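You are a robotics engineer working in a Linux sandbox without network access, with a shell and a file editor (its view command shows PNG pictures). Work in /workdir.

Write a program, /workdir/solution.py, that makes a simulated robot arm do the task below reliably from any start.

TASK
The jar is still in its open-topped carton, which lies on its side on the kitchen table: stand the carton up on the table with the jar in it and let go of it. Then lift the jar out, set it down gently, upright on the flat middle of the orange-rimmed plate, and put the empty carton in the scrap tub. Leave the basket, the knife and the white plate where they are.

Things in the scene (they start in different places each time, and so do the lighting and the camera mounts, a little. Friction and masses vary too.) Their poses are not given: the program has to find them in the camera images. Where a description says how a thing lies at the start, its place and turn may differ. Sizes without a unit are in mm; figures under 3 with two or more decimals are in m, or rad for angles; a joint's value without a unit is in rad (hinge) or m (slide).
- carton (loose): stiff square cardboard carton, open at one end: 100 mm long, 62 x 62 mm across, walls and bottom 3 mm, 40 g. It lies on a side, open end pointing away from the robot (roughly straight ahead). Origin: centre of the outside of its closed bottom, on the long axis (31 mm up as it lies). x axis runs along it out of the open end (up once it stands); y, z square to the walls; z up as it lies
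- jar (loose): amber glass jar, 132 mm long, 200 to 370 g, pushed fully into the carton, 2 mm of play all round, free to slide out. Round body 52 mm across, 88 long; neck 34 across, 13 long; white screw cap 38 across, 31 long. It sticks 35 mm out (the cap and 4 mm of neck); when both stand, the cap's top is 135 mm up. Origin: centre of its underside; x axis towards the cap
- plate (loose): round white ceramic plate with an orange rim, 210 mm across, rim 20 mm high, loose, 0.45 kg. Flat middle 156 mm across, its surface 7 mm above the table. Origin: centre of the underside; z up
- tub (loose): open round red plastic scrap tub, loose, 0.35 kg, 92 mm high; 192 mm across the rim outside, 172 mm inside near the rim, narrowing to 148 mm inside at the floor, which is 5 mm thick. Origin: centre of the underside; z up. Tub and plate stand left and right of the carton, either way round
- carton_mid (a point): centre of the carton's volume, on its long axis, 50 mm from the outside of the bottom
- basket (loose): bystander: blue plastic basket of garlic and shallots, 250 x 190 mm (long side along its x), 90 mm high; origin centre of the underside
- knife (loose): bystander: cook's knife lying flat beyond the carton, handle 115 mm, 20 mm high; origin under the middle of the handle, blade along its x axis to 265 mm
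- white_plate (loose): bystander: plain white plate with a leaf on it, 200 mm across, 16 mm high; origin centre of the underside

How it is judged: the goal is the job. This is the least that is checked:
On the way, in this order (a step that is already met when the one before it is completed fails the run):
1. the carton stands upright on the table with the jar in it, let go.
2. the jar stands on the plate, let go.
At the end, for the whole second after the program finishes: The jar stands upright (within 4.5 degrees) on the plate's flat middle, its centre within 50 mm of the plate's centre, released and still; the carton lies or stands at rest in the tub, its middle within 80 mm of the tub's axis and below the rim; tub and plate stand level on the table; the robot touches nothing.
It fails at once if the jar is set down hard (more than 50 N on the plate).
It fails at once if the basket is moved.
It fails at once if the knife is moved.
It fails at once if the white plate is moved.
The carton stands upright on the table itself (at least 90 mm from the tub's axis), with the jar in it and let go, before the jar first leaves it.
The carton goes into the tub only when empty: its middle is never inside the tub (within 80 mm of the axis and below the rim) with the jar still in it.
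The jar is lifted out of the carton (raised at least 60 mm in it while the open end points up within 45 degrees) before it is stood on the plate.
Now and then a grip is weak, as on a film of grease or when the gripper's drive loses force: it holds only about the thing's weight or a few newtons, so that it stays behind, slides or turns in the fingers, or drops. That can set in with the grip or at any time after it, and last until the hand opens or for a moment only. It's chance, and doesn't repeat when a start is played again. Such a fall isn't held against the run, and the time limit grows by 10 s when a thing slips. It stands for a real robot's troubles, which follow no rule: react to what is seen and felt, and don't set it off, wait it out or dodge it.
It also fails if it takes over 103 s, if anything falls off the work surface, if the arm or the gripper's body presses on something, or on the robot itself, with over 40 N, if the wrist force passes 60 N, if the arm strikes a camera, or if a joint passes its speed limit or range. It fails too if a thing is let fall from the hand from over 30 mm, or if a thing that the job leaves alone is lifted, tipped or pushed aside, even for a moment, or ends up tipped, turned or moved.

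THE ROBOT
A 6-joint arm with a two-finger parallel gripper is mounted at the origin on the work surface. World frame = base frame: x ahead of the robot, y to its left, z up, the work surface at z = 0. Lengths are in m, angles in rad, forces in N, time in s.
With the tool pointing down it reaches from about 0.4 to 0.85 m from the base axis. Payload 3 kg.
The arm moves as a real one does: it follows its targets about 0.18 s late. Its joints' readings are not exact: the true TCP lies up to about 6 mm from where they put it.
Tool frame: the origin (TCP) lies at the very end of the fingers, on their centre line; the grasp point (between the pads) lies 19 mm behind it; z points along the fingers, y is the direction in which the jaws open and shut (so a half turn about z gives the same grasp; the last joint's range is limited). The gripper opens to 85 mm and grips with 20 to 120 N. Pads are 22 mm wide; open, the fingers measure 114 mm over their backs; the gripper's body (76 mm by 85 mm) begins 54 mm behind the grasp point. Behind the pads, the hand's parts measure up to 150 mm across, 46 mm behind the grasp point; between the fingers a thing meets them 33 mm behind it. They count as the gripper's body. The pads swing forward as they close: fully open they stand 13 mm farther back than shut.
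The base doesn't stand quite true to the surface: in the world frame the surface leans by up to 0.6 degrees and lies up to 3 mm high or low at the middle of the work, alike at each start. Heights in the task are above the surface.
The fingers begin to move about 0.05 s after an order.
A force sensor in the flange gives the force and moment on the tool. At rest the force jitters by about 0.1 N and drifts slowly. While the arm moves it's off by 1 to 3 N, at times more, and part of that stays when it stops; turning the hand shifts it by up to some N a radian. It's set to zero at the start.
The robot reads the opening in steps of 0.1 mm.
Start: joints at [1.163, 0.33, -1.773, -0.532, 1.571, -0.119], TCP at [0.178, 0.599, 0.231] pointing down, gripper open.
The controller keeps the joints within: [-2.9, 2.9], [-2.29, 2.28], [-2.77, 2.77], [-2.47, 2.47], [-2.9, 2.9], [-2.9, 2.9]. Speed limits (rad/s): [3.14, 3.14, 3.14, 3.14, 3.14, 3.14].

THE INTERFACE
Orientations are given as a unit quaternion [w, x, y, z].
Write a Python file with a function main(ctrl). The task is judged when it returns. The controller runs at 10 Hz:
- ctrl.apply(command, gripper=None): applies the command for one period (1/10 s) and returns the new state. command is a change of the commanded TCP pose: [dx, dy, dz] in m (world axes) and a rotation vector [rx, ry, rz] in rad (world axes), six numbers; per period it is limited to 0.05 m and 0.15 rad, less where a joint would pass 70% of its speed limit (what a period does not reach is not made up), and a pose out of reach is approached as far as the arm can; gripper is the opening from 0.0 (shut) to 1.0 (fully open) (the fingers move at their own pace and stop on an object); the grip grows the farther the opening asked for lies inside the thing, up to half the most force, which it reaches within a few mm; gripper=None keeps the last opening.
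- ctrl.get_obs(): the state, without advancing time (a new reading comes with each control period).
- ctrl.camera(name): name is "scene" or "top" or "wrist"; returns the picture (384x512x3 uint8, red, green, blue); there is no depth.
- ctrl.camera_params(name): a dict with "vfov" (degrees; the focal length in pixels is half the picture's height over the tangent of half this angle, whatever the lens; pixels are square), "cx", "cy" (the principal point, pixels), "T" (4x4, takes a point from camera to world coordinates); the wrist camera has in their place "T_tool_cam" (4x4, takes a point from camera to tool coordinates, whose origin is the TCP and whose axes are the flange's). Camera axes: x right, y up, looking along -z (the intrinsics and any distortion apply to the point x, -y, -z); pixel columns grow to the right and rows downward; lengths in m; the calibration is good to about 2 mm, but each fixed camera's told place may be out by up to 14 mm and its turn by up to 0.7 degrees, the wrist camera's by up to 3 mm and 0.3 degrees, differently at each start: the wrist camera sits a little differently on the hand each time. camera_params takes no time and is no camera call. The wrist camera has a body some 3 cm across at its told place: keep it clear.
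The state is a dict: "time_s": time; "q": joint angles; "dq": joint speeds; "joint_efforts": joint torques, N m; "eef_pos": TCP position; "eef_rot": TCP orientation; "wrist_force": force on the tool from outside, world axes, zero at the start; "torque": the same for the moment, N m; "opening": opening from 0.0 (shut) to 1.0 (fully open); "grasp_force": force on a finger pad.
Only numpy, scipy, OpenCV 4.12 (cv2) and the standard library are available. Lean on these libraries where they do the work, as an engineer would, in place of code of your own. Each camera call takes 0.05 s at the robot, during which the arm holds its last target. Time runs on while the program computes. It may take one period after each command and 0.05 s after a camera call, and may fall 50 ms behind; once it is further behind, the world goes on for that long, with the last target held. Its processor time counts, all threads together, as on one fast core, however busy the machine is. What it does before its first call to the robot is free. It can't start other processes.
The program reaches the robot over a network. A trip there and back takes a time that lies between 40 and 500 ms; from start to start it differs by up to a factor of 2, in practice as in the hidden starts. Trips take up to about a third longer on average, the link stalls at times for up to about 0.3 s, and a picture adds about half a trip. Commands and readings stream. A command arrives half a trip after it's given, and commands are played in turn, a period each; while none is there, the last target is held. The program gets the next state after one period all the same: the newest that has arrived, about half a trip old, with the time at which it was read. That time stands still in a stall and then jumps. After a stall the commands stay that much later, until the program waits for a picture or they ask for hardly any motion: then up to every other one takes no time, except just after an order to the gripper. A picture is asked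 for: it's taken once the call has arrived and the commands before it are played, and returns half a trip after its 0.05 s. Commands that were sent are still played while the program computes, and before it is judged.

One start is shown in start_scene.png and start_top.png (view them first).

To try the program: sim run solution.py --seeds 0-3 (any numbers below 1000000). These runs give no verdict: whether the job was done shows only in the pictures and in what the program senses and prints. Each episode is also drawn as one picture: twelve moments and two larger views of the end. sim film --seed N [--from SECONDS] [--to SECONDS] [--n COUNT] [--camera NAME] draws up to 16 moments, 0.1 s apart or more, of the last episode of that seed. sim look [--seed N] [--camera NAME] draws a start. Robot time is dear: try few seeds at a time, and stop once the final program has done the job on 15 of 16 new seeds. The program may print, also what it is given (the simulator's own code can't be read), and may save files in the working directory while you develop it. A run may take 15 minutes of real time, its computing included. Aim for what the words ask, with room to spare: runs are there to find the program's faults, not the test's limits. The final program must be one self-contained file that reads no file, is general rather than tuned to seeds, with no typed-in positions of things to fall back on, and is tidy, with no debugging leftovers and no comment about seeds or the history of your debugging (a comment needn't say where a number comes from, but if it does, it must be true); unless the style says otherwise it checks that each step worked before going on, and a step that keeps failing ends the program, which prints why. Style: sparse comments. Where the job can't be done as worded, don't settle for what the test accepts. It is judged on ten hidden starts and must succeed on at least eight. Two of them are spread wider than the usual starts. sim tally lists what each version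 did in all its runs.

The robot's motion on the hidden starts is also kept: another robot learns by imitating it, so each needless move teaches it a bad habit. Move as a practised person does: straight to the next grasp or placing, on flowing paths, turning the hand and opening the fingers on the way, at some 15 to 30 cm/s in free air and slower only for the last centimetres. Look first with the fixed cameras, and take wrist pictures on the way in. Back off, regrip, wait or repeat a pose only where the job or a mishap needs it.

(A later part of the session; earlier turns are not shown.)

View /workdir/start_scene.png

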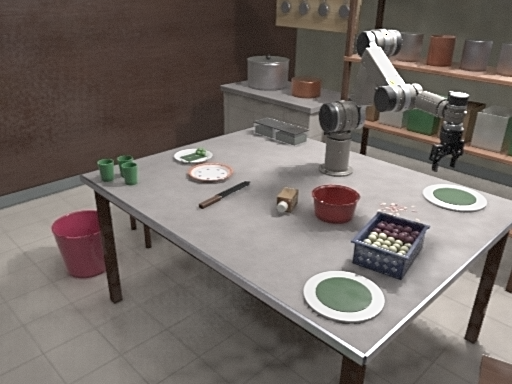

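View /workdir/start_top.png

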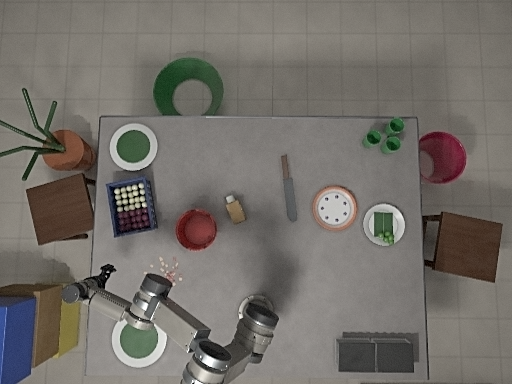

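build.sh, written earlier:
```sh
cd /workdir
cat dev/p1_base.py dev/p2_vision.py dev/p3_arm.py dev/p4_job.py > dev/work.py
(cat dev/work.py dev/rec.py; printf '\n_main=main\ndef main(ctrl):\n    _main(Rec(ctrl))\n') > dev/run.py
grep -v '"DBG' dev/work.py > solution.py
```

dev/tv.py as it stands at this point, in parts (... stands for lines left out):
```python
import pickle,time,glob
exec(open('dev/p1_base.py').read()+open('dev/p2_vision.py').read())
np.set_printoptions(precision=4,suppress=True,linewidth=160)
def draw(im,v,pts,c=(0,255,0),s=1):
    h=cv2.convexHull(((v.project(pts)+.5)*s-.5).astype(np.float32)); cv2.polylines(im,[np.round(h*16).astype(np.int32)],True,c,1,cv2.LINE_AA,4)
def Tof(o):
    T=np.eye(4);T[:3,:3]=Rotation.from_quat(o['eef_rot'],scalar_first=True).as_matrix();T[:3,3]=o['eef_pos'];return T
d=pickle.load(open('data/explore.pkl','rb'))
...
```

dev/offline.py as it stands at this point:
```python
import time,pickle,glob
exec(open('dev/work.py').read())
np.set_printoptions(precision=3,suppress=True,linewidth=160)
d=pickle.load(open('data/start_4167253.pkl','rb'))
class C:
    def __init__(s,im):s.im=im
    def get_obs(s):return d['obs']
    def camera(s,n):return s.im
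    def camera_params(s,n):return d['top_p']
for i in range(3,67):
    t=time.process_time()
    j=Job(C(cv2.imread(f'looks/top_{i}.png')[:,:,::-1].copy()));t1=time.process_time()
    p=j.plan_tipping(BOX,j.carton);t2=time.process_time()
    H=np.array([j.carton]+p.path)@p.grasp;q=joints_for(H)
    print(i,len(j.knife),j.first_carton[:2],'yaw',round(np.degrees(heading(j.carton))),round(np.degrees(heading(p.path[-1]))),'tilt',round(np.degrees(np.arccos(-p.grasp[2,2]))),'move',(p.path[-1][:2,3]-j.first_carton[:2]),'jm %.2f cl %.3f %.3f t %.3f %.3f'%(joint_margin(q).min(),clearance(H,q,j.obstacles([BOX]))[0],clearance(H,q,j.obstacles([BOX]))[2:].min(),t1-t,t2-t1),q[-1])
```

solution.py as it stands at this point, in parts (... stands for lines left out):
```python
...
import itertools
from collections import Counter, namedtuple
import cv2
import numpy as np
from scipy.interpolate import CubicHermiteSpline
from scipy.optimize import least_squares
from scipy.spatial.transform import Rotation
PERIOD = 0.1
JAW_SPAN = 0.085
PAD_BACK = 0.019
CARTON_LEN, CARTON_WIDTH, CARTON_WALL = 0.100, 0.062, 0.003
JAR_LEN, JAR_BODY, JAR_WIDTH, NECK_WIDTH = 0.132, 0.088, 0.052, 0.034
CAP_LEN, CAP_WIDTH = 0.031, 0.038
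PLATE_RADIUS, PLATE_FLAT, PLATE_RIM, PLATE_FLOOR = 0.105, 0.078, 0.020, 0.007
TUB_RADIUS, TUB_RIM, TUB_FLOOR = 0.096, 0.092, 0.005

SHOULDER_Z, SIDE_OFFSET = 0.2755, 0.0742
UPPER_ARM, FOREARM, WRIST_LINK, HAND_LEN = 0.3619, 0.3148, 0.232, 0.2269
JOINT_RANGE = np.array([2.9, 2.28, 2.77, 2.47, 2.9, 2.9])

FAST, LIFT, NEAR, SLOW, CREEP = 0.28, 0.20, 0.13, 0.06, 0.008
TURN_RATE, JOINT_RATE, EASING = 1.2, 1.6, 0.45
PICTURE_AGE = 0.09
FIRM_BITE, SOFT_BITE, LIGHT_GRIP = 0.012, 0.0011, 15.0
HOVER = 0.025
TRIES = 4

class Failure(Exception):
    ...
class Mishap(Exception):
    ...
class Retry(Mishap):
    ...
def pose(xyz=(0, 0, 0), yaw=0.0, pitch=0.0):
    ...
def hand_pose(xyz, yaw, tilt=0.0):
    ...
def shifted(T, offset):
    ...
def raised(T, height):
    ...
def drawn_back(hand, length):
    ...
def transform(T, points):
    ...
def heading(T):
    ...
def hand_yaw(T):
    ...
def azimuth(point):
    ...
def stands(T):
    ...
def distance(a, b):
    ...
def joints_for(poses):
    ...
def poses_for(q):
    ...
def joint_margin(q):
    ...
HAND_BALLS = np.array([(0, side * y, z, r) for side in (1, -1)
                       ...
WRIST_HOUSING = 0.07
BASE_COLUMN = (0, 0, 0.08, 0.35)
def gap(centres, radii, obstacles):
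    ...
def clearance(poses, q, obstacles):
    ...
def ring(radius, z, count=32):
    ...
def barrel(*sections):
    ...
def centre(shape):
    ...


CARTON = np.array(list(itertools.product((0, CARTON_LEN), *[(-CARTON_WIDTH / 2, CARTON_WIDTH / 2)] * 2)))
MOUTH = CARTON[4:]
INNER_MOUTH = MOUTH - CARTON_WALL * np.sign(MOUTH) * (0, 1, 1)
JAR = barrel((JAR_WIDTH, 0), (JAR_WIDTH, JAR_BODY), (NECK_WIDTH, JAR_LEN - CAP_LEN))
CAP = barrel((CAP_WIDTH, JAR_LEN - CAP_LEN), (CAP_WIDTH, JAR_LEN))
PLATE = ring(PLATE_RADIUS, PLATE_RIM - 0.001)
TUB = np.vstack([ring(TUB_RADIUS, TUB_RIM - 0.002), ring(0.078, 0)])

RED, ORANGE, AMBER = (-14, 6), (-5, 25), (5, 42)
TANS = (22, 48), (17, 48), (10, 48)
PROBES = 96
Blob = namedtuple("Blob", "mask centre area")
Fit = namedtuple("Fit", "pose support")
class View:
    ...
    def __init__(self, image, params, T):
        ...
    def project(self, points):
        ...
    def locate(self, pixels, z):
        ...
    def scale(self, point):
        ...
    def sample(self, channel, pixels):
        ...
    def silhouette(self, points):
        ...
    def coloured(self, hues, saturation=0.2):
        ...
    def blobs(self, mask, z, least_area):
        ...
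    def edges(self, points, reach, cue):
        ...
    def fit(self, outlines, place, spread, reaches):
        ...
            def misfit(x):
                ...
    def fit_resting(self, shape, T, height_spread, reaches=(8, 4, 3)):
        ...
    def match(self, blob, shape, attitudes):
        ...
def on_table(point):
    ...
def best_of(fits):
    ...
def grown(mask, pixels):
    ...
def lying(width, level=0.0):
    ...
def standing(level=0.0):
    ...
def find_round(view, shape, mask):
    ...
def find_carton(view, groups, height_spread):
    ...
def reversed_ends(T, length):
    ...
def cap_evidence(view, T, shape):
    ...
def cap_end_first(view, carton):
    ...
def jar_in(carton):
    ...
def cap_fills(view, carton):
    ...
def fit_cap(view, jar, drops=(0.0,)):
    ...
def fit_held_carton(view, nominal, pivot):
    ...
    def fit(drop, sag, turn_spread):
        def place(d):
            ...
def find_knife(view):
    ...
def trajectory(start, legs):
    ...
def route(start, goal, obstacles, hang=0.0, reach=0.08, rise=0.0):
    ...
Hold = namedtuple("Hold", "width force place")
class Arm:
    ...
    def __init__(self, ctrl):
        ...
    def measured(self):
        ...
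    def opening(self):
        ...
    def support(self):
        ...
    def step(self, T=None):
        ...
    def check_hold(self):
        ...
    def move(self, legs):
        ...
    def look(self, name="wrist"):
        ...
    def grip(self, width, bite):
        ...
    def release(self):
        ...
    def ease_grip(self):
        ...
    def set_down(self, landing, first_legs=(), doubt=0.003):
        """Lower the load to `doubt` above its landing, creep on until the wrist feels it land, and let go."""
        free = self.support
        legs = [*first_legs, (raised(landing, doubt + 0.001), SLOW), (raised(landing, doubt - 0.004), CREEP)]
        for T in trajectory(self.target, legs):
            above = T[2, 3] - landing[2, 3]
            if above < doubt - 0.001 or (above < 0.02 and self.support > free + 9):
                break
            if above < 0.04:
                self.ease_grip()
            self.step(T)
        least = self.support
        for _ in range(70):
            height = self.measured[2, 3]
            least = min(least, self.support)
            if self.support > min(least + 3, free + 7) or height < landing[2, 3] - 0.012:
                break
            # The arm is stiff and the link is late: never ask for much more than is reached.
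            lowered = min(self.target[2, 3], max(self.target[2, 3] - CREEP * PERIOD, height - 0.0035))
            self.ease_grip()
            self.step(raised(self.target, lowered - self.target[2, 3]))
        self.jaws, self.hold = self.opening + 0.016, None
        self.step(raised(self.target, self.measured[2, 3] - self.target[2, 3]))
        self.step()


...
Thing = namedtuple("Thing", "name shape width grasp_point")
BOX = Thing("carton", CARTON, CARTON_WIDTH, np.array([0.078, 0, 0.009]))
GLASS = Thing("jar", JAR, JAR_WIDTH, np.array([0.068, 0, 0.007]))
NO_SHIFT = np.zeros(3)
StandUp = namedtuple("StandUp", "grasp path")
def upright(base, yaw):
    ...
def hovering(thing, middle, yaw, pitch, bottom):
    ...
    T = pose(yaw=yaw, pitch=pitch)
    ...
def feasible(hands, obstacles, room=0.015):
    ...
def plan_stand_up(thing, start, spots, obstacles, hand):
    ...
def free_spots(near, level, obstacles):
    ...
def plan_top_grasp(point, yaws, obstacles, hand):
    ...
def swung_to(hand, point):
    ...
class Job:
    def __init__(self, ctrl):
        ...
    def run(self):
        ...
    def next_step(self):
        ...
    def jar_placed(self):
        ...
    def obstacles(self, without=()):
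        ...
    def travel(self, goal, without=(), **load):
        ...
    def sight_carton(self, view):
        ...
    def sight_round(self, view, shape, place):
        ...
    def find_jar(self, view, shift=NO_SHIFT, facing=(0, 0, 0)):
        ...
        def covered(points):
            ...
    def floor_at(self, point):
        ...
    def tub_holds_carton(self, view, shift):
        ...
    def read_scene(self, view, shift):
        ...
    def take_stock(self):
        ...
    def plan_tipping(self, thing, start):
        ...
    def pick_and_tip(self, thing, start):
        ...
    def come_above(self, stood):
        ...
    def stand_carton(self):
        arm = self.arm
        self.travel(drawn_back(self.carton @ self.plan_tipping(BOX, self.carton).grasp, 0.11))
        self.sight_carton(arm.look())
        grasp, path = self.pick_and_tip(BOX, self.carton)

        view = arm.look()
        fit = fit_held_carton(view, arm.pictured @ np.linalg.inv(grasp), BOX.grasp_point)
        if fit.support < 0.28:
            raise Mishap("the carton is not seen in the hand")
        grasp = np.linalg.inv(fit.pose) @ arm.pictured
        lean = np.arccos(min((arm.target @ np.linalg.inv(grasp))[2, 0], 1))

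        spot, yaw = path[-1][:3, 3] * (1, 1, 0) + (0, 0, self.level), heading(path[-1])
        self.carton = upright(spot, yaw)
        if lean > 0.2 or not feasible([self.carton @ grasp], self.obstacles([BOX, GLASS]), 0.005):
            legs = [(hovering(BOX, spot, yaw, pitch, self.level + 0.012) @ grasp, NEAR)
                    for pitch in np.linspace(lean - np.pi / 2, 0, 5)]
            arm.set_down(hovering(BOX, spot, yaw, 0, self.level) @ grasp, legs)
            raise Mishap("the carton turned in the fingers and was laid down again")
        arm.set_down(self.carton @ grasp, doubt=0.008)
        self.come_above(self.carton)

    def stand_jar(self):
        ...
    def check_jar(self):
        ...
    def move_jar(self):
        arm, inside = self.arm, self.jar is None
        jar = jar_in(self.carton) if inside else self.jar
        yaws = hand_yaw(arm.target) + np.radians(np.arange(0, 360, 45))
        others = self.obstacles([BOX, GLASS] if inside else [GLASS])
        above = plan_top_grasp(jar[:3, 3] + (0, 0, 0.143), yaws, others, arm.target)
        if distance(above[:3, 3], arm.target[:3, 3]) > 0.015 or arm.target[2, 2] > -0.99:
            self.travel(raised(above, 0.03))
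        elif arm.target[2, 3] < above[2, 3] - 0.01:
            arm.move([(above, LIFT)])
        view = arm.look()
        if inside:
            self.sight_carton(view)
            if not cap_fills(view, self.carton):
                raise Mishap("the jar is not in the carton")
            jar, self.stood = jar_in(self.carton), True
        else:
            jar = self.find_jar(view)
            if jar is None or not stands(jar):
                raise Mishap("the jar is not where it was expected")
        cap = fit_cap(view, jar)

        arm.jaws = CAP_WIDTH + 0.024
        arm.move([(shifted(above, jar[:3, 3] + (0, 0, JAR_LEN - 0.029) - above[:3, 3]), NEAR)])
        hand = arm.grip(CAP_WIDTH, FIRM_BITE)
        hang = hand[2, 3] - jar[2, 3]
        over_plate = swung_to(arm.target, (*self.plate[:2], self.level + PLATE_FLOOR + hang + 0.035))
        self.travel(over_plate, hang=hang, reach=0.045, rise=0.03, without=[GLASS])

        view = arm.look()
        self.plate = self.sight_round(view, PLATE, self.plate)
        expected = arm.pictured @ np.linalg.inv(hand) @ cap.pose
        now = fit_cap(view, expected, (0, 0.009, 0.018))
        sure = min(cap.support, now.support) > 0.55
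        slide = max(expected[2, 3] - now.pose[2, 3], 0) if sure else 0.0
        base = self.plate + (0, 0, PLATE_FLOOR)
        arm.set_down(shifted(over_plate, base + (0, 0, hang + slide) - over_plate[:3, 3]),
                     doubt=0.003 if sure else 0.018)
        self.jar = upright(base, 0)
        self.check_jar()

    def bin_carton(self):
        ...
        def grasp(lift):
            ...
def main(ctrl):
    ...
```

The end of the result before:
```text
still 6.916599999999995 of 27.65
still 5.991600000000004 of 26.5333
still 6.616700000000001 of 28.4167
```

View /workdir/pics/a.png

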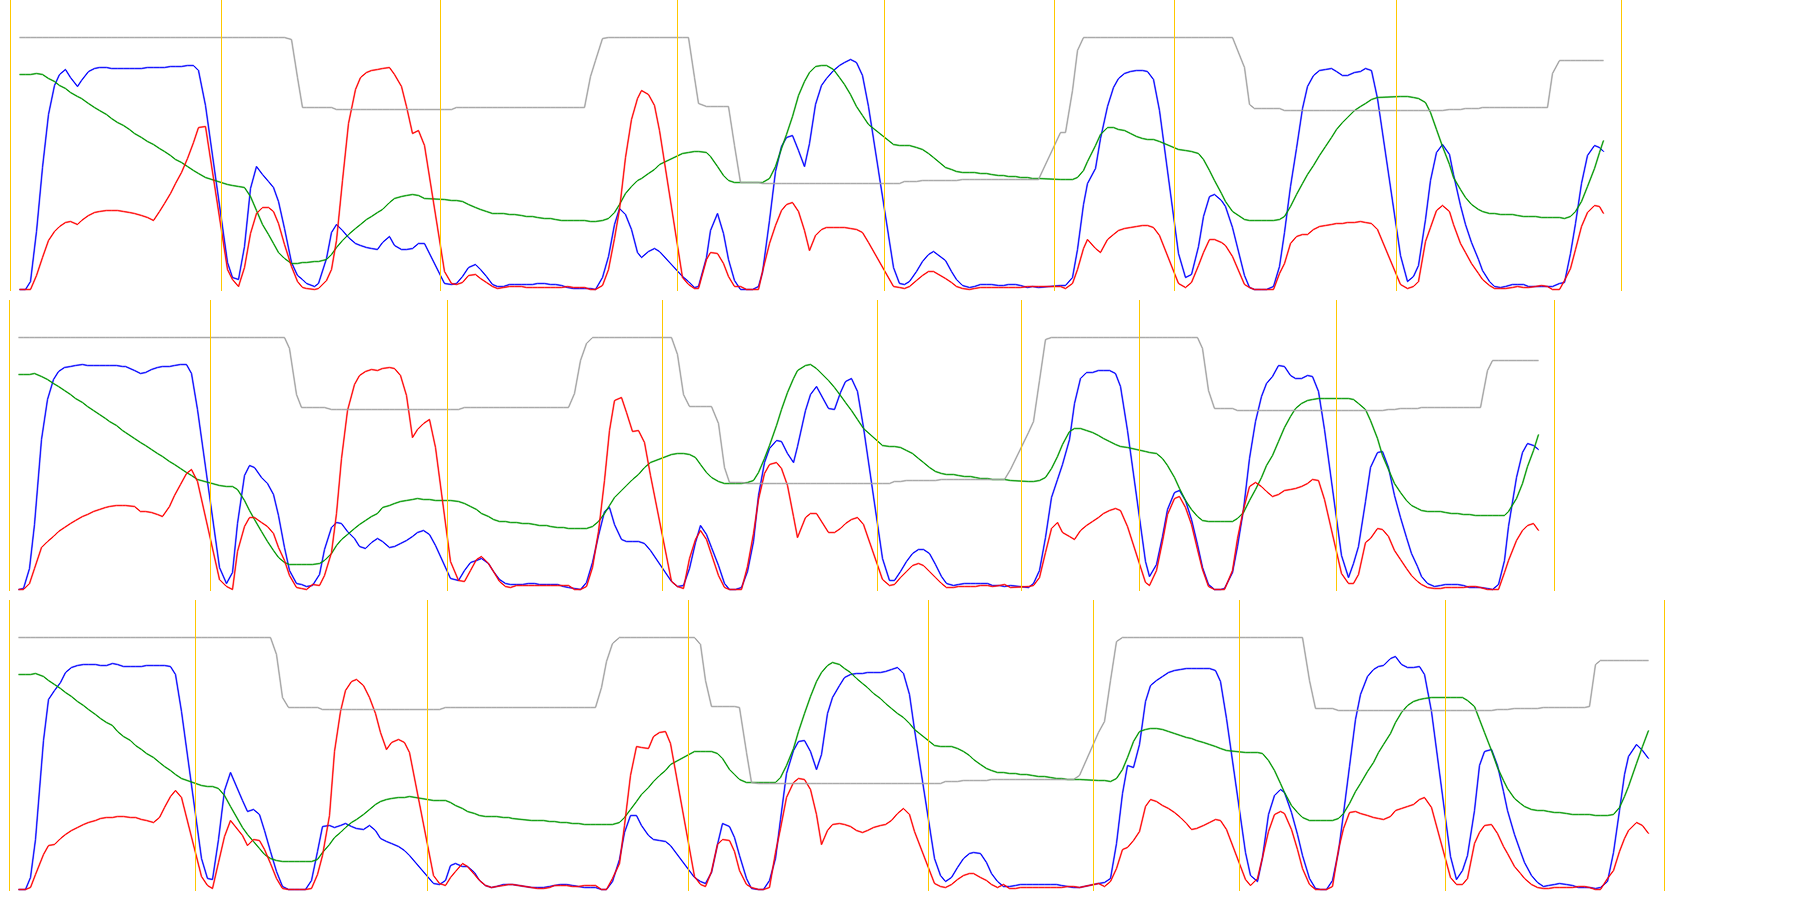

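```bash
cd /workdir; python3 - <<'E'
exec(open('dev/ed.py').read())
ed('dev/p1_base.py',("0.06, 0.008","0.06, 0.012"))
ed('dev/p3_arm.py',("height - 0.0035","height - 0.0045"))
ed('dev/p2_vision.py',("ring(PLATE_RADIUS, PLATE_RIM - 0.001)","ring(PLATE_RADIUS, PLATE_RIM)"))
ed('dev/p4_job.py',("now.pose[2, 3], 0)","now.pose[2, 3] - 0.001, 0)"),("doubt=0.008","doubt=0.007"))
E
sh dev/build.sh; cat solution.py; awk 'length>120{print FILENAME": "FNR}' solution.py
```

```bash
cd /workdir; for s in $(seq 67 99); do f=$(sim look --seed $s --camera top | awk '{print $2}'); mv $f looks/top_$s.png; done; sed -i 's/range(3,67)/range(3,100)/; s/j.first_carton\[:2\]/transform(j.carton,centre(CARTON))[:2]/g' dev/offline.py; OMP_NUM_THREADS=1 python3 dev/offline.py > off.txt; wc -l off.txt; awk '$2!=16' off.txt; tail -33 off.txt
```

```text
"""Stand the carton up, move its jar to the plate and put the carton in the tub.

Poses are 4x4 matrices. The carton's and the jar's x axis runs from the bottom to the cap.
"""
import itertools
from collections import Counter, namedtuple

import cv2
import numpy as np
from scipy.interpolate import CubicHermiteSpline
from scipy.optimize import least_squares
from scipy.spatial.transform import Rotation

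PERIOD = 0.1
JAW_SPAN = 0.085
PAD_BACK = 0.019
CARTON_LEN, CARTON_WIDTH, CARTON_WALL = 0.100, 0.062, 0.003
JAR_LEN, JAR_BODY, JAR_WIDTH, NECK_WIDTH = 0.132, 0.088, 0.052, 0.034
CAP_LEN, CAP_WIDTH = 0.031, 0.038
PLATE_RADIUS, PLATE_FLAT, PLATE_RIM, PLATE_FLOOR = 0.105, 0.078, 0.020, 0.007
TUB_RADIUS, TUB_RIM, TUB_FLOOR = 0.096, 0.092, 0.005

SHOULDER_Z, SIDE_OFFSET = 0.2755, 0.0742
UPPER_ARM, FOREARM, WRIST_LINK, HAND_LEN = 0.3619, 0.3148, 0.232, 0.2269
JOINT_RANGE = np.array([2.9, 2.28, 2.77, 2.47, 2.9, 2.9])

FAST, LIFT, NEAR, SLOW, CREEP = 0.28, 0.20, 0.13, 0.06, 0.012
TURN_RATE, JOINT_RATE, EASING = 1.2, 1.6, 0.45
PICTURE_AGE = 0.09
FIRM_BITE, SOFT_BITE, LIGHT_GRIP = 0.012, 0.0011, 15.0
HOVER = 0.025
TRIES = 4


class Failure(Exception):
    """The job cannot go on."""


class Mishap(Exception):
    """A step went wrong and may be tried again."""


class Retry(Mishap):
    """A mishap that leaves things about where they are thought to be."""


# ---------------------------------------------------------------- geometry

def pose(xyz=(0, 0, 0), yaw=0.0, pitch=0.0):
    cy, sy, cp, sp = np.cos(yaw), np.sin(yaw), np.cos(pitch), np.sin(pitch)
    return np.array([[cy * cp, -sy, cy * sp, xyz[0]],
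                     [sy * cp, cy, sy * sp, xyz[1]],
                     [-sp, 0, cp, xyz[2]],
                     [0, 0, 0, 1.0]])


def hand_pose(xyz, yaw, tilt=0.0):
    """Fingers down, camera towards `yaw`; a positive tilt leans the wrist that way too."""
    return pose(xyz, yaw, tilt) @ np.diag([1.0, -1, -1, 1])


def shifted(T, offset):
    return pose(offset) @ T


def raised(T, height):
    return shifted(T, (0, 0, height))


def drawn_back(hand, length):
    return hand @ pose((0, 0, -length))


def transform(T, points):
    return np.asarray(points) @ T[:3, :3].T + T[:3, 3]


def heading(T):
    """Yaw of a pose made by `pose`, whatever its pitch."""
    return np.arctan2(-T[0, 1], T[1, 1])


def hand_yaw(T):
    return np.arctan2(T[0, 1], -T[1, 1])


def azimuth(point):
    return np.arctan2(point[1], point[0])


def stands(T):
    return abs(T[2, 0]) > 0.7


def distance(a, b):
    return np.hypot(a[0] - b[0], a[1] - b[1])


def joints_for(poses):
    """Inverse kinematics, elbow up; a pose out of reach gives a straight elbow."""
    poses = np.asarray(poses).reshape(-1, 4, 4)
    wrist = poses[:, :3, 3] - HAND_LEN * poses[:, :3, 2]
    span = np.maximum(np.hypot(wrist[:, 0], wrist[:, 1]), SIDE_OFFSET)
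    q1 = np.arctan2(wrist[:, 1], wrist[:, 0]) - np.arcsin(SIDE_OFFSET / span)
    local = Rotation.from_euler("z", -q1[:, None]).as_matrix() @ poses[:, :3, :3]
    pitch = np.arctan2(-local[:, 0, 2], -local[:, 2, 2]) + np.pi / 2
    q5 = np.pi / 2 + np.arcsin(np.clip(local[:, 1, 2], -1, 1))
    q6 = np.arctan2(-local[:, 1, 0], -local[:, 1, 1])
    out = np.sqrt(span ** 2 - SIDE_OFFSET ** 2) - WRIST_LINK * np.sin(pitch)
    up = wrist[:, 2] - WRIST_LINK * np.cos(pitch) - SHOULDER_Z
    cosine = (out ** 2 + up ** 2 - UPPER_ARM ** 2 - FOREARM ** 2) / (2 * UPPER_ARM * FOREARM)
    bend = np.arccos(np.clip(cosine, -1, 1))
    q2 = np.arctan2(out, up) - np.arctan2(FOREARM * np.sin(bend), UPPER_ARM + FOREARM * np.cos(bend))
    return np.column_stack([q1, q2, -bend, pitch - q2 - bend, q5, q6])


def poses_for(q):
    """Forward kinematics."""
    q = np.atleast_2d(q)
    pitches = np.cumsum(q[:, 1:4] * (1, -1, 1), axis=1)
    links = np.array([UPPER_ARM, FOREARM, WRIST_LINK])
    wrist = np.column_stack([np.sin(pitches) @ links, np.full(len(q), SIDE_OFFSET),
                             np.cos(pitches) @ links + SHOULDER_Z])
    base = Rotation.from_euler("z", q[:, :1])
    angles = np.column_stack([pitches[:, 2] + np.pi / 2, np.pi / 2 - q[:, 4], q[:, 5] + np.pi])
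    poses = np.tile(np.eye(4), (len(q), 1, 1))
    poses[:, :3, :3] = (base * Rotation.from_euler("YXZ", angles)).as_matrix()
    poses[:, :3, 3] = base.apply(wrist) + HAND_LEN * poses[:, :3, 2]
    return poses


def joint_margin(q):
    """Angle left to the nearest joint limit, or to a nearly straight elbow or wrist."""
    return np.min([(JOINT_RANGE - np.abs(q)).min(axis=1), -q[:, 2] - 0.25, 1.5 - np.abs(q[:, 4] - np.pi / 2)], axis=0)


# Balls (x, y, z, radius) that cover the open hand, its camera and the last joint.
HAND_BALLS = np.array([(0, side * y, z, r) for side in (1, -1)
                       for y, z, r in ((0.049, -0.022, 0.012), (0.060, -0.066, 0.018))]
                      + [(0, 0, -0.105, 0.048), (0, 0, -0.16, 0.045), (0, 0, -HAND_LEN, 0.055),
                         (0.067, 0.021, -0.142, 0.02)])
WRIST_HOUSING = 0.07
BASE_COLUMN = (0, 0, 0.08, 0.35)


def gap(centres, radii, obstacles):
    """Gap from each ball to the nearest obstacle, an upright cylinder (x, y, radius, height)."""
    aside = np.linalg.norm(centres[..., None, :2] - obstacles[:, :2], axis=-1) - obstacles[:, 2]
    above = centres[..., None, 2] - obstacles[:, 3]
    outside = np.hypot(np.maximum(aside, 0), np.maximum(above, 0))
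    return (outside + np.minimum(np.maximum(aside, above), 0)).min(axis=-1) - radii


def clearance(poses, q, obstacles):
    """Gap from hand and wrist to the table and the obstacles, for each pose."""
    poses = np.asarray(poses).reshape(-1, 4, 4)
    balls = np.einsum("nij,bj->nbi", poses[:, :3, :3], HAND_BALLS[:, :3]) + poses[:, None, :3, 3]
    pitch = q[:, 1] - q[:, 2] + q[:, 3]
    link = np.column_stack([np.cos(q[:, 0]) * np.sin(pitch), np.sin(q[:, 0]) * np.sin(pitch), np.cos(pitch)])
    housing = poses[:, :3, 3] - HAND_LEN * poses[:, :3, 2] - WRIST_LINK * link
    balls = np.concatenate([balls, housing[:, None]], axis=1)
    radii = np.append(HAND_BALLS[:, 3], WRIST_HOUSING)
    return np.minimum(gap(balls, radii, obstacles), balls[..., 2] - radii).min(axis=1)


# ---------------------------------------------------------------- vision

def ring(radius, z, count=32):
    angle = np.linspace(0, 2 * np.pi, count, endpoint=False)
    return np.column_stack([radius * np.cos(angle), radius * np.sin(angle), np.full(count, z)])


def barrel(*sections):
    return np.vstack([ring(width / 2, x, 16) for width, x in sections])[:, [2, 0, 1]]


def centre(shape):
    return (shape.min(axis=0) + shape.max(axis=0)) / 2


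CARTON = np.array(list(itertools.product((0, CARTON_LEN), *[(-CARTON_WIDTH / 2, CARTON_WIDTH / 2)] * 2)))
MOUTH = CARTON[4:]
INNER_MOUTH = MOUTH - CARTON_WALL * np.sign(MOUTH) * (0, 1, 1)
JAR = barrel((JAR_WIDTH, 0), (JAR_WIDTH, JAR_BODY), (NECK_WIDTH, JAR_LEN - CAP_LEN))
CAP = barrel((CAP_WIDTH, JAR_LEN - CAP_LEN), (CAP_WIDTH, JAR_LEN))
PLATE = ring(PLATE_RADIUS, PLATE_RIM)
TUB = np.vstack([ring(TUB_RADIUS, TUB_RIM - 0.002), ring(0.078, 0)])

RED, ORANGE, AMBER = (-14, 6), (-5, 25), (5, 42)
TANS = (22, 48), (17, 48), (10, 48)
PROBES = 96
Blob = namedtuple("Blob", "mask centre area")
Fit = namedtuple("Fit", "pose support")


class View:
    """A white-balanced picture with the pose of its camera."""

    def __init__(self, image, params, T):
        self.T, self.inverse = T, np.linalg.inv(T)
        self.focal = image.shape[0] / 2 / np.tan(np.radians(params["vfov"]) / 2)
        self.principal = np.array([params["cx"], params["cy"]])
        u, v = np.mgrid[:image.shape[1]:8, :image.shape[0]:8].reshape(2, -1)
        sample = image[v, u].astype(np.float32)
        plain = (np.ptp(sample, axis=1) < 0.2 * sample.max(axis=1)) & (sample.max(axis=1) > 50)
        plain &= on_table(self.locate(np.column_stack([u, v]), 0))
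        grey = np.median(sample[plain], axis=0) if plain.sum() > 50 else np.full(3, 120, np.float32)
        rgb = cv2.GaussianBlur(image, (3, 3), 0).astype(np.float32) * (120 / grey)
        hue, self.saturation, self.value = cv2.split(cv2.cvtColor(rgb, cv2.COLOR_RGB2HSV))
        self.hue = np.where(hue > 180, hue - 360, hue)
        self.warmth = rgb[..., 0] - rgb[..., 2]
        self.cues = {"warm": self.warmth, "white": 0.4 * rgb[..., 2], "dark": -0.4 * rgb[..., 1]}

    def project(self, points):
        local = transform(self.inverse, points)
        return self.principal + self.focal * local[..., :2] * (1, -1) / np.maximum(-local[..., 2:], 1e-3)

    def locate(self, pixels, z):
        """Where the pixels' rays meet the height z."""
        flat = (np.asarray(pixels, float) - self.principal) / self.focal * (1, -1)
        rays = np.concatenate([flat, -np.ones_like(flat[..., :1])], axis=-1) @ self.T[:3, :3].T
        return self.T[:3, 3] + rays * (z - self.T[2, 3]) / np.minimum(rays[..., 2:], -1e-3)

    def scale(self, point):
        """Pixels per metre at a point."""
        return self.focal / max(-transform(self.inverse, point)[2], 1e-3)

    def sample(self, channel, pixels):
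        u, v = np.atleast_2d(pixels[..., 0]), np.atleast_2d(pixels[..., 1])
        return cv2.remap(channel, u.astype(np.float32), v.astype(np.float32), cv2.INTER_LINEAR,
                         borderMode=cv2.BORDER_CONSTANT, borderValue=np.nan).reshape(pixels.shape[:-1])

    def silhouette(self, points):
        mask = np.zeros(self.hue.shape, np.uint8)
        outline = cv2.convexHull(np.clip(self.project(points), -2000, 2000).astype(np.float32))
        return cv2.fillConvexPoly(mask, np.round(outline * 16).astype(np.int32), 1, shift=4).view(bool)

    def coloured(self, hues, saturation=0.2):
        return (self.hue > hues[0]) & (self.hue < hues[1]) & (self.saturation > saturation) & (self.warmth > 6)

    def blobs(self, mask, z, least_area):
        """Patches of a mask with their centre and area (m^2), taken to lie at height z."""
        count, labels, stats, centres = cv2.connectedComponentsWithStats(mask.astype(np.uint8))
        centres = self.locate(np.nan_to_num(centres), z)
        large = [i for i in range(1, count) if stats[i, cv2.CC_STAT_AREA] >= 20 and on_table(centres[i])]
        areas = [(i, stats[i, cv2.CC_STAT_AREA] / self.scale(centres[i]) ** 2) for i in large]
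        return [Blob(labels == i, centres[i], area) for i, area in areas if area > least_area]

    def edges(self, points, reach, cue):
        """Along a convex shape's outline, the nearby places where the cue falls off outwards."""
        pixels = self.project(points)
        first = cv2.convexHull(pixels.astype(np.float32), returnPoints=False)[:, 0]
        second = np.roll(first, -1)
        run = np.append(0, np.cumsum(np.linalg.norm(pixels[second] - pixels[first], axis=1)))
        along = (np.arange(PROBES) + 0.5) / PROBES * run[-1]
        side = np.searchsorted(run, along) - 1
        first, second = first[side], second[side]
        tangent = (pixels[second] - pixels[first]) / np.diff(run)[side, None]
        base = pixels[first] + tangent * (along - run[side])[:, None]
        normal = tangent[:, ::-1] * (1, -1)
        steps = np.arange(-reach - 2, reach + 2.1, 0.5)
        probes = base[:, None] + steps[:, None] * normal[:, None]
        level = self.sample(self.cues[cue], probes)
        seen = np.isfinite(level).all(axis=1)
        level = np.nan_to_num(level)
        fall = level[:, :-4] - level[:, 4:]
        score = fall[:, 2:-2] - (0.7 if cue == "warm" else 0) * np.maximum(level[:, 8:], 0)
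        rows = np.arange(len(base))
        window = np.clip(score.argmax(axis=1)[:, None] + np.arange(-1, 6), 0, fall.shape[1] - 1)
        peak = fall[rows[:, None], window]
        weight = np.maximum(peak - 0.75 * peak.max(axis=1, keepdims=True), 1e-6)
        offset = (steps[2:-2][window] * weight).sum(axis=1) / weight.sum(axis=1)
        found = seen & (peak.max(axis=1) > 5) & (score.max(axis=1) > 0)
        return first[found], second[found], (base + offset[:, None] * normal)[found]

    def fit(self, outlines, place, spread, reaches):
        """Match outlines {cue: shape} to the picture. `place` maps offsets, of about `spread`, to a pose."""
        shape = np.vstack(list(outlines.values()))
        spread, x = np.array(spread), np.zeros(len(spread))
        for reach in reaches:
            matches, start = [], 0
            for cue, part in outlines.items():
                first, second, found = self.edges(transform(place(x * spread), part), reach, cue)
                matches.append((first + start, second + start, found))
                start += len(part)
            first, second, found = map(np.concatenate, zip(*matches))
            if len(found) < 10:
                return Fit(place(x * spread), 0.0)

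            def misfit(x):
                pixels = self.project(transform(place(x * spread), shape))
                side, off = pixels[second] - pixels[first], found - pixels[first]
                across = (side[:, 1] * off[:, 0] - side[:, 0] * off[:, 1]) / (np.hypot(*side.T) + 1e-9)
                return np.append(np.arcsinh(across / (0.15 * reach)) * 0.15 * reach, 1.5 * x)

            result = least_squares(misfit, x, loss="cauchy", f_scale=0.4 * reach, ftol=1e-3, max_nfev=8)
            x = result.x
        return Fit(place(x * spread), np.sum(np.abs(result.fun[:len(found)]) < 1.0) / (PROBES * len(outlines)))

    def fit_resting(self, shape, T, height_spread, reaches=(8, 4, 3)):
        """Refine the place, turn and height of a thing that rests on the table."""
        middle = transform(T, centre(shape))
        local = shifted(T, -middle)
        return self.fit({"warm": shape}, lambda d: pose(middle + d[:3], d[3]) @ local,
                        (0.03, 0.03, height_spread, 0.4), reaches)

    def match(self, blob, shape, attitudes):
        """The attitude, moved onto a blob, whose silhouette covers it best, and the overlap."""
        moments = cv2.moments(blob.mask.view(np.uint8), True)
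        centroid = np.array([moments["m10"], moments["m01"]]) / moments["m00"]
        hull = cv2.convexHull(cv2.findNonZero(blob.mask.view(np.uint8))).astype(np.float32)
        best = Fit(None, -1.0)
        for T in attitudes:
            middle = transform(T, centre(shape))
            T = shifted(T, self.locate(centroid, middle[2]) - middle)
            outline = cv2.convexHull(self.project(transform(T, shape)).astype(np.float32))
            shared = cv2.intersectConvexConvex(hull, outline)[0]
            overlap = shared / (cv2.contourArea(hull) + cv2.contourArea(outline) - shared)
            if overlap > best.support:
                best = Fit(T, overlap)
        return best


def on_table(point):
    return (point[..., 0] > 0.2) & (point[..., 0] < 1.0) & (np.abs(point[..., 1]) < 0.7)


def best_of(fits):
    return max(fits, key=lambda fit: fit.support, default=Fit(None, 0.0))


def grown(mask, pixels):
    return cv2.dilate(mask.view(np.uint8), np.ones((2 * pixels + 1,) * 2, np.uint8)).view(bool)


def lying(width, level=0.0):
< truncated lines 337-704 >
        red = view.coloured(RED, 0.3)
        self.tub = find_round(view, TUB, red)
        self.plate = find_round(view, PLATE, view.coloured(ORANGE, 0.1) & ~grown(red, 2))
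        self.carton = find_carton(view, [lying(CARTON_WIDTH)], 1e-4)
        self.knife = find_knife(view)
        for name in ("tub", "plate", "carton"):
            if getattr(self, name) is None:
                raise Failure(f"the top camera does not show the {name}")
        ends = self.carton, reversed_ends(self.carton, CARTON_LEN)
        self.carton = max(ends, key=lambda T: T[0, 0] + cap_evidence(view, T, CARTON))

    def run(self):
        mishaps = Counter()
        while not self.binned:
            step = self.next_step()
            try:
                step()
            except Mishap as mishap:
                print(f"{step.__name__}: {mishap}")
                mishaps[step] += 1
                if mishaps[step] == TRIES:
                    raise Failure(f"{step.__name__} failed {TRIES} times") from None
                self.arm.release()
                if not isinstance(mishap, Retry):
                    self.take_stock()

    def next_step(self):
        if self.jar is None:
            return self.move_jar if stands(self.carton) else self.stand_carton
        if not stands(self.jar):
            return self.stand_jar
        return self.bin_carton if self.jar_placed() else self.move_jar

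    def jar_placed(self):
        return self.jar is not None and stands(self.jar) and distance(self.jar[:3, 3], self.plate) < 0.035

    def obstacles(self, without=()):
        found = [BASE_COLUMN, *self.knife, (*self.tub[:2], TUB_RADIUS, TUB_RIM), (*self.plate[:2], PLATE_RADIUS, PLATE_RIM)]
        for thing, T, length in ((BOX, self.carton, CARTON_LEN), (GLASS, self.jar, JAR_LEN)):
            if thing is GLASS and T is None and stands(self.carton):
                T = jar_in(self.carton)
            if T is not None and not any(thing is other for other in without):
                top = length if stands(T) else thing.width
                found += [(*transform(T, (x, 0, 0))[:2], 0.65 * thing.width, top) for x in (0.025, length - 0.025)]
        return np.array(found)

    def travel(self, goal, without=(), **load):
        self.arm.move(route(self.arm.target, goal, self.obstacles(without), **load))

    # ------------------------------------------------------------ seeing

    def sight_carton(self, view):
        """Measure the carton with the wrist camera; it must be about as it was thought to be."""
        old = self.carton
        fit = view.fit_resting(CARTON, old, 0.006, (14, 6, 3))
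        new = fit.pose
        if fit.support < 0.75:
            new = find_carton(view, [lying(CARTON_WIDTH), standing()], 0.006)
            new = fit.pose if new is None and fit.support > 0.55 else new
        if new is None or stands(new) != stands(old):
            raise Mishap("the carton is not where it was expected")
        if new[:3, 0] @ old[:3, 0] < 0:
            new = reversed_ends(new, CARTON_LEN)
        if self.top_error is None:
            self.top_error = (transform(new, CARTON) - transform(old, CARTON)).mean(axis=0) * (1, 1, 0)
            self.tub, self.plate = self.tub + self.top_error, self.plate + self.top_error
            self.knife[:, :2] += self.top_error[:2]
        self.carton, self.level = new, transform(new, CARTON)[:, 2].min()

    def sight_round(self, view, shape, place):
        """The plate's or the tub's place by the wrist camera, or else as the top camera gave it."""
        guess = pose((*place[:2], self.level))
        fit = view.fit_resting(shape, guess, 0.005, (36, 20, 8, 4, 3))
        return (fit.pose if fit.support > 0.4 else guess)[:3, 3]

    def find_jar(self, view, shift=NO_SHIFT, facing=(0, 0, 0)):
        """The pose of the jar outside the carton, or None. `shift` corrects the camera's error."""
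        def covered(points):
            return view.silhouette(points - shift)

        known = covered(PLATE + self.plate) & ~covered(ring(0.088, PLATE_RIM) + self.plate)
        known |= covered(TUB + self.tub) | covered(transform(self.carton, CARTON))
        for x, y, _, z in self.knife[:6]:
            known |= covered(ring(0.012, z) + (x, y, 0))
        unexplained = ~grown(known, 1 + int(0.003 * view.scale(self.plate))) & (view.value < 150)
        fits = []
        for saturation in (0.2, 0.11):
            for blob in view.blobs(view.coloured(AMBER, saturation) & unexplained, JAR_WIDTH, 0.0004):
                level = self.floor_at(blob.centre + shift)
                fits += [view.match(blob, JAR, attitudes) for attitudes in (lying(JAR_WIDTH, level), standing(level)[:1])]
        guess, overlap = best_of(fits)
        if overlap < 0.42:
            return None
        ends = [guess] if stands(guess) else [guess, reversed_ends(guess, JAR_LEN - CAP_LEN)]
        fits = [view.fit_resting(JAR, T, 1e-4, (10, 8, 4, 3)) for T in ends]
        best = max(fits, key=lambda fit: fit.support + 0.2 * cap_evidence(view, fit.pose, JAR)
                   + 0.08 * fit.pose[:3, 0] @ facing)
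        return shifted(best.pose, shift) if best.support + overlap > 1.05 else None

    def floor_at(self, point):
        return self.level + (PLATE_FLOOR if distance(point, self.plate) < PLATE_RADIUS else 0)

    def tub_holds_carton(self, view, shift):
        inside = view.silhouette(ring(0.08, TUB_RIM) + self.tub - shift)
        return bool(view.blobs(view.coloured((10, 48)) & inside, CARTON_WIDTH, 0.002))

    def read_scene(self, view, shift):
        """Update what is known of carton and jar; True if that is enough to go on."""
        placed = self.jar_placed()
        if placed and self.tub_holds_carton(view, shift):
            self.binned = True
            return True
        carton = find_carton(view, [lying(CARTON_WIDTH, self.level), standing(self.level)], 0.002)
        if carton is not None:
            carton = carton if stands(carton) else cap_end_first(view, carton)
            self.carton = shifted(carton, shift)
        if placed:
            return carton is not None
        if carton is not None and stands(carton) and cap_fills(view, carton):
            self.jar = None
            return True
        self.jar = self.find_jar(view, shift)
        if self.jar is not None and not self.stood:
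            raise Failure("the jar fell out before the carton stood")
        if self.jar is not None:
            return True
        return carton is not None and not stands(carton) and cap_evidence(view, carton, CARTON) > 0.25

    def take_stock(self):
        """After a mishap: rise and find the things again."""
        arm = self.arm
        if self.top_error is None:
            self.top_error = np.zeros(3)
        site = arm.target[:3, 3] * (1, 1, 0)
        site *= np.clip(np.hypot(*site[:2]), 0.45, 0.72) / np.hypot(*site[:2])
        above = plan_top_grasp(site + (0, 0, 0.24), hand_yaw(arm.target) + np.radians([0, 30, -30]),
                               self.obstacles(), arm.target)
        arm.move([(raised(drawn_back(arm.target, 0.015), 0.035), NEAR), (above, FAST)])
        if self.read_scene(arm.look(), NO_SHIFT) or self.read_scene(arm.look("top"), self.top_error):
            return
        aside = transform(pose(yaw=-0.8 * np.sign(site[1])), above[:3, 3])
        arm.move([(swung_to(above, aside), FAST)])
        if not (self.read_scene(arm.look("top"), self.top_error) or self.read_scene(arm.look(), NO_SHIFT)):
            raise Failure("the carton or the jar cannot be found")

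    # ------------------------------------------------------------ steps

    def plan_tipping(self, thing, start):
        obstacles = self.obstacles([thing])
        middle = transform(start, centre(thing.shape))
        spots = free_spots(middle, self.level, obstacles)
        if thing is GLASS and distance(middle, self.plate) < PLATE_RADIUS + 0.04:
            spots = np.vstack([(*self.plate[:2], self.floor_at(self.plate), -0.1), spots])
        return plan_stand_up(thing, start, spots, obstacles, self.arm.target)

    def pick_and_tip(self, thing, start):
        """Grasp the lying thing and bring it upright, just above its spot."""
        arm, plan = self.arm, self.plan_tipping(thing, start)
        hand = start @ plan.grasp
        if clearance(hand, joints_for(hand), self.obstacles([thing]))[0] < 0.004:
            arm.jaws = thing.width + 0.014
        arm.move([(drawn_back(hand, 0.06), LIFT), (drawn_back(hand, -0.001), NEAR)])
        arm.grip(thing.width, SOFT_BITE if thing is BOX else FIRM_BITE)
        arm.move([(T @ plan.grasp, LIFT if i else NEAR) for i, T in enumerate(plan.path)])
        return plan

    def come_above(self, stood):
        """Swing the open hand from the side of a thing just stood up to above it."""
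        self.arm.jaws = JAW_SPAN
        hand = self.arm.target
        above = hand_pose(stood[:3, 3] + (0, 0, 0.145), hand_yaw(hand))
        self.arm.move([(raised(drawn_back(hand, 0.012), 0.025), LIFT), (above, FAST)])

    def stand_carton(self):
        arm = self.arm
        self.travel(drawn_back(self.carton @ self.plan_tipping(BOX, self.carton).grasp, 0.11))
        self.sight_carton(arm.look())
        grasp, path = self.pick_and_tip(BOX, self.carton)

        view = arm.look()
        fit = fit_held_carton(view, arm.pictured @ np.linalg.inv(grasp), BOX.grasp_point)
        if fit.support < 0.28:
            raise Mishap("the carton is not seen in the hand")
        grasp = np.linalg.inv(fit.pose) @ arm.pictured
        lean = np.arccos(min((arm.target @ np.linalg.inv(grasp))[2, 0], 1))

        spot, yaw = path[-1][:3, 3] * (1, 1, 0) + (0, 0, self.level), heading(path[-1])
        self.carton = upright(spot, yaw)
        if lean > 0.2 or not feasible([self.carton @ grasp], self.obstacles([BOX, GLASS]), 0.005):
            legs = [(hovering(BOX, spot, yaw, pitch, self.level + 0.012) @ grasp, NEAR)
                    for pitch in np.linspace(lean - np.pi / 2, 0, 5)]
            arm.set_down(hovering(BOX, spot, yaw, 0, self.level) @ grasp, legs)
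            raise Mishap("the carton turned in the fingers and was laid down again")
        arm.set_down(self.carton @ grasp, doubt=0.007)
        self.come_above(self.carton)

    def stand_jar(self):
        arm = self.arm
        self.travel(drawn_back(self.jar @ self.plan_tipping(GLASS, self.jar).grasp, 0.11))
        seen = self.find_jar(arm.look(), facing=self.jar[:3, 0])
        if seen is None or stands(seen):
            raise Mishap("the jar is not where it was expected")
        expected, self.jar = self.jar, seen
        if seen[:3, 0] @ expected[:3, 0] < 0.8:
            raise Retry("the jar lies another way than expected")
        grasp, path = self.pick_and_tip(GLASS, self.jar)
        stood = raised(path[-1], -HOVER)
        arm.set_down(stood @ grasp, doubt=0.01)
        self.jar = stood
        self.come_above(self.jar)
        if distance(self.jar[:3, 3], self.plate) < PLATE_FLAT:
            self.check_jar()

    def check_jar(self):
        view = self.arm.look()
        fit = view.fit_resting(JAR, self.jar, 0.003, (14, 6, 3))
        fit = fit if fit.support > 0.4 else best_of([fit, fit_cap(view, self.jar)])
        if fit.support < 0.3 or distance(fit.pose[:3, 3], self.jar[:3, 3]) > 0.012:
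            self.jar = None
            raise Mishap("the jar does not stand where it was put")

    def move_jar(self):
        arm, inside = self.arm, self.jar is None
        jar = jar_in(self.carton) if inside else self.jar
        yaws = hand_yaw(arm.target) + np.radians(np.arange(0, 360, 45))
        others = self.obstacles([BOX, GLASS] if inside else [GLASS])
        above = plan_top_grasp(jar[:3, 3] + (0, 0, 0.143), yaws, others, arm.target)
        if distance(above[:3, 3], arm.target[:3, 3]) > 0.015 or arm.target[2, 2] > -0.99:
            self.travel(raised(above, 0.03))
        elif arm.target[2, 3] < above[2, 3] - 0.01:
            arm.move([(above, LIFT)])
        view = arm.look()
        if inside:
            self.sight_carton(view)
            if not cap_fills(view, self.carton):
                raise Mishap("the jar is not in the carton")
            jar, self.stood = jar_in(self.carton), True
        else:
            jar = self.find_jar(view)
            if jar is None or not stands(jar):
                raise Mishap("the jar is not where it was expected")
        cap = fit_cap(view, jar)

        arm.jaws = CAP_WIDTH + 0.024
        arm.move([(shifted(above, jar[:3, 3] + (0, 0, JAR_LEN - 0.029) - above[:3, 3]), NEAR)])
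        hand = arm.grip(CAP_WIDTH, FIRM_BITE)
        hang = hand[2, 3] - jar[2, 3]
        over_plate = swung_to(arm.target, (*self.plate[:2], self.level + PLATE_FLOOR + hang + 0.035))
        self.travel(over_plate, hang=hang, reach=0.045, rise=0.03, without=[GLASS])

        view = arm.look()
        self.plate = self.sight_round(view, PLATE, self.plate)
        expected = arm.pictured @ np.linalg.inv(hand) @ cap.pose
        now = fit_cap(view, expected, (0, 0.009, 0.018))
        sure = min(cap.support, now.support) > 0.55
        slide = max(expected[2, 3] - now.pose[2, 3] - 0.001, 0) if sure else 0.0
        base = self.plate + (0, 0, PLATE_FLOOR)
        arm.set_down(shifted(over_plate, base + (0, 0, hang + slide) - over_plate[:3, 3]),
                     doubt=0.003 if sure else 0.018)
        self.jar = upright(base, 0)
        self.check_jar()

    def bin_carton(self):
        arm = self.arm
        arm.jaws = JAW_SPAN

        def grasp(lift):
            points = transform(self.carton, CARTON)
            turns = np.arange(0, 360, 90 if stands(self.carton) else 180)
            point = (*points.mean(axis=0)[:2], points[:, 2].max() - 0.034)
            hand = plan_top_grasp(point, heading(self.carton) + np.radians(turns), self.obstacles([BOX]), arm.target)
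            return raised(hand, lift)

        self.travel(grasp(0.075), reach=0.05)
        self.sight_carton(arm.look())
        hand = grasp(0)
        arm.move([(raised(hand, 0.05), LIFT), (hand, NEAR)])
        hang = arm.grip(CARTON_WIDTH, SOFT_BITE)[2, 3] - self.level
        over_tub = swung_to(hand, (*self.tub[:2], self.level + TUB_RIM + hang + 0.04))
        self.travel(over_tub, hang=hang, reach=0.07, rise=0.03, without=[BOX])

        self.tub = self.sight_round(arm.look(), TUB, self.tub)
        landing = shifted(over_tub, self.tub + (0, 0, TUB_FLOOR + hang) - over_tub[:3, 3])
        arm.set_down(landing, [(raised(landing, 0.09), LIFT), (raised(landing, HOVER), LIFT)])
        arm.move([(raised(arm.target, 0.12), LIFT)])
        if not self.tub_holds_carton(arm.look(), NO_SHIFT):
            raise Mishap("the carton is not in the tub")
        self.binned = True


def main(ctrl):
    try:
        Job(ctrl).run()
        print("done: the jar is on the plate and the carton is in the tub")
    except Failure as failure:
        print(f"stopped: {failure}")
solution.py: 398
solution.py: 742
solution.py: 794
```

```text
97 off.txt
67 16 [0.57  0.087] yaw 5 -55 tilt 40 move [0.   0.03] jm 0.55 cl 0.030 0.070 t 0.065 0.016 [ 0.355  0.958 -2.138 -1.82   0.737  1.182]
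68 16 [0.579 0.079] yaw 25 55 tilt 40 move [0. 0.] jm 0.38 cl 0.030 0.070 t 0.073 0.018 [-0.274  1.025 -2.258 -2.087  2.379 -1.072]
69 16 [0.589 0.097] yaw 16 61 tilt 32 move [ 0.   -0.03] jm 0.34 cl 0.031 0.070 t 0.081 0.019 [-0.334  1.016 -2.217 -1.926  2.561 -1.258]
70 16 [ 0.527 -0.011] yaw 23 53 tilt 40 move [ 0. -0.] jm 0.31 cl 0.030 0.070 t 0.084 0.029 [-0.495  0.892 -2.462 -1.963  2.43  -1.335]
71 16 [ 0.51  -0.102] yaw 8 53 tilt 40 move [0.   0.09] jm 0.25 cl 0.025 0.062 t 0.086 0.023 [-0.516  0.878 -2.519 -1.976  2.434 -1.375]
72 16 [ 0.498 -0.062] yaw 25 55 tilt 40 move [0.   0.03] jm 0.22 cl 0.030 0.061 t 0.083 0.032 [-0.572  0.77  -2.545 -1.794  2.442 -1.506]
73 16 [ 0.632 -0.052] yaw -8 -68 tilt 32 move [0.   0.09] jm 0.50 cl 0.025 0.064 t 0.073 0.016 [ 0.233  1.006 -1.925 -1.586  0.575  1.304]
74 16 [0.447 0.11 ] yaw 40 85 tilt 40 move [0. 0.] jm 0.16 cl 0.030 0.048 t 0.079 0.028 [-0.302  0.433 -2.539 -1.153  2.417 -1.898]
75 16 [ 0.556 -0.083] yaw -10 35 tilt 40 move [-0.03 -0.06] jm 0.36 cl 0.030 0.068 t 0.079 0.018 [-0.716  0.966 -2.4   -2.067  2.411 -1.213]
76 16 [0.562 0.178] yaw 17 62 tilt 40 move [ 0.03 -0.03] jm 0.47 cl 0.030 0.048 t 0.082 0.018 [-0.146  1.018 -2.174 -1.998  2.378 -1.07 ]
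77 16 [ 0.609 -0.081] yaw 0 60 tilt 32 move [0.   0.09] jm 0.33 cl 0.015 0.056 t 0.079 0.015 [-0.423  0.943 -2.168 -1.711  2.574 -1.368]
78 16 [0.511 0.111] yaw 12 -48 tilt 40 move [0. 0.] jm 0.28 cl 0.030 0.070 t 0.085 0.017 [ 0.375  1.053 -2.316 -2.19   0.769  1.048]
79 16 [0.496 0.084] yaw 29 74 tilt 40 move [0. 0.] jm 0.25 cl 0.030 0.070 t 0.075 0.023 [-0.334  0.633 -2.493 -1.486  2.441 -1.661]
80 16 [ 0.627 -0.071] yaw -1 59 tilt 32 move [0.   0.06] jm 0.32 cl 0.031 0.070 t 0.075 0.014 [-0.442  0.93  -2.103 -1.61   2.576 -1.397]
81 16 [0.581 0.081] yaw 0 60 tilt 40 move [0.03 0.06] jm 0.47 cl 0.024 0.060 t 0.077 0.021 [-0.149  1.045 -2.11  -2.003  2.361 -1.012]
82 16 [0.494 0.119] yaw 7 -53 tilt 40 move [0.   0.03] jm 0.35 cl 0.030 0.070 t 0.075 0.017 [ 0.471  0.899 -2.346 -1.886  0.718  1.292]
83 16 [0.635 0.037] yaw 3 63 tilt 32 move [0. 0.] jm 0.33 cl 0.031 0.070 t 0.074 0.014 [-0.36   0.946 -2.07  -1.611  2.574 -1.375]
84 16 [0.574 0.148] yaw 22 67 tilt 32 move [0. 0.] jm 0.35 cl 0.031 0.069 t 0.077 0.016 [-0.193  1.065 -2.207 -2.028  2.548 -1.183]
85 16 [ 0.539 -0.052] yaw -17 -62 tilt 40 move [0.   0.03] jm 0.30 cl 0.030 0.070 t 0.070 0.017 [ 0.112  1.062 -2.264 -2.175  0.78   1.011]
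86 16 [0.486 0.006] yaw -7 -67 tilt 40 move [0.   0.03] jm 0.26 cl 0.030 0.070 t 0.075 0.016 [ 0.266  0.861 -2.433 -1.881  0.709  1.364]
87 16 [ 0.565 -0.034] yaw 4 49 tilt 40 move [-0.03  0.03] jm 0.34 cl 0.030 0.070 t 0.076 0.016 [-0.468  0.984 -2.433 -2.125  2.409 -1.204]
88 16 [0.498 0.147] yaw 13 73 tilt 40 move [ 0.   -0.03] jm 0.26 cl 0.030 0.037 t 0.067 0.016 [-0.262  0.745 -2.496 -1.706  2.443 -1.524]
89 16 [ 0.479 -0.093] yaw -46 -76 tilt 40 move [ 0.03 -0.06] jm 0.28 cl 0.030 0.070 t 0.071 0.019 [-0.137  1.063 -2.289 -2.194  0.778  1.02 ]
90 16 [0.598 0.136] yaw -11 -56 tilt 32 move [-0.03 -0.06] jm 0.41 cl 0.031 0.051 t 0.073 0.016 [ 0.316  1.116 -2.104 -2.059  0.616  1.081]
91 16 [ 0.622 -0.016] yaw 2 62 tilt 32 move [-0.03  0.03] jm 0.32 cl 0.031 0.070 t 0.076 0.014 [-0.43   0.871 -2.223 -1.605  2.581 -1.474]
92 16 [ 0.518 -0.045] yaw -7 -67 tilt 40 move [-0.03  0.09] jm 0.29 cl 0.024 0.064 t 0.076 0.017 [ 0.283  0.847 -2.423 -1.845  0.707  1.38 ]
93 16 [0.625 0.028] yaw -7 -67 tilt 32 move [0. 0.] jm 0.52 cl 0.031 0.070 t 0.078 0.015 [ 0.217  1.045 -1.948 -1.717  0.587  1.221]
94 16 [0.587 0.086] yaw -1 -61 tilt 40 move [ 0.   -0.03] jm 0.59 cl 0.030 0.051 t 0.077 0.018 [ 0.246  0.957 -2.113 -1.791  0.736  1.186]
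95 16 [0.555 0.038] yaw -23 -53 tilt 40 move [0. 0.] jm 0.28 cl 0.030 0.062 t 0.078 0.017 [ 0.21   1.088 -2.206 -2.191  0.803  0.943]
96 16 [0.49  0.099] yaw -4 -64 tilt 40 move [0. 0.] jm 0.32 cl 0.029 0.043 t 0.077 0.017 [ 0.388  0.779 -2.381 -1.668  0.701  1.468]
97 16 [ 0.627 -0.018] yaw 18 63 tilt 32 move [0.   0.06] jm 0.33 cl 0.031 0.063 t 0.071 0.018 [-0.357  0.953 -2.098 -1.66   2.573 -1.358]
98 16 [0.581 0.04 ] yaw -15 -60 tilt 40 move [0. 0.] jm 0.56 cl 0.030 0.070 t 0.080 0.017 [ 0.216  0.997 -2.135 -1.911  0.753  1.107]
99 16 [0.578 0.14 ] yaw 23 68 tilt 32 move [0. 0.] jm 0.34 cl 0.031 0.070 t 0.076 0.017 [-0.208  1.019 -2.208 -1.924  2.56  -1.253]
```

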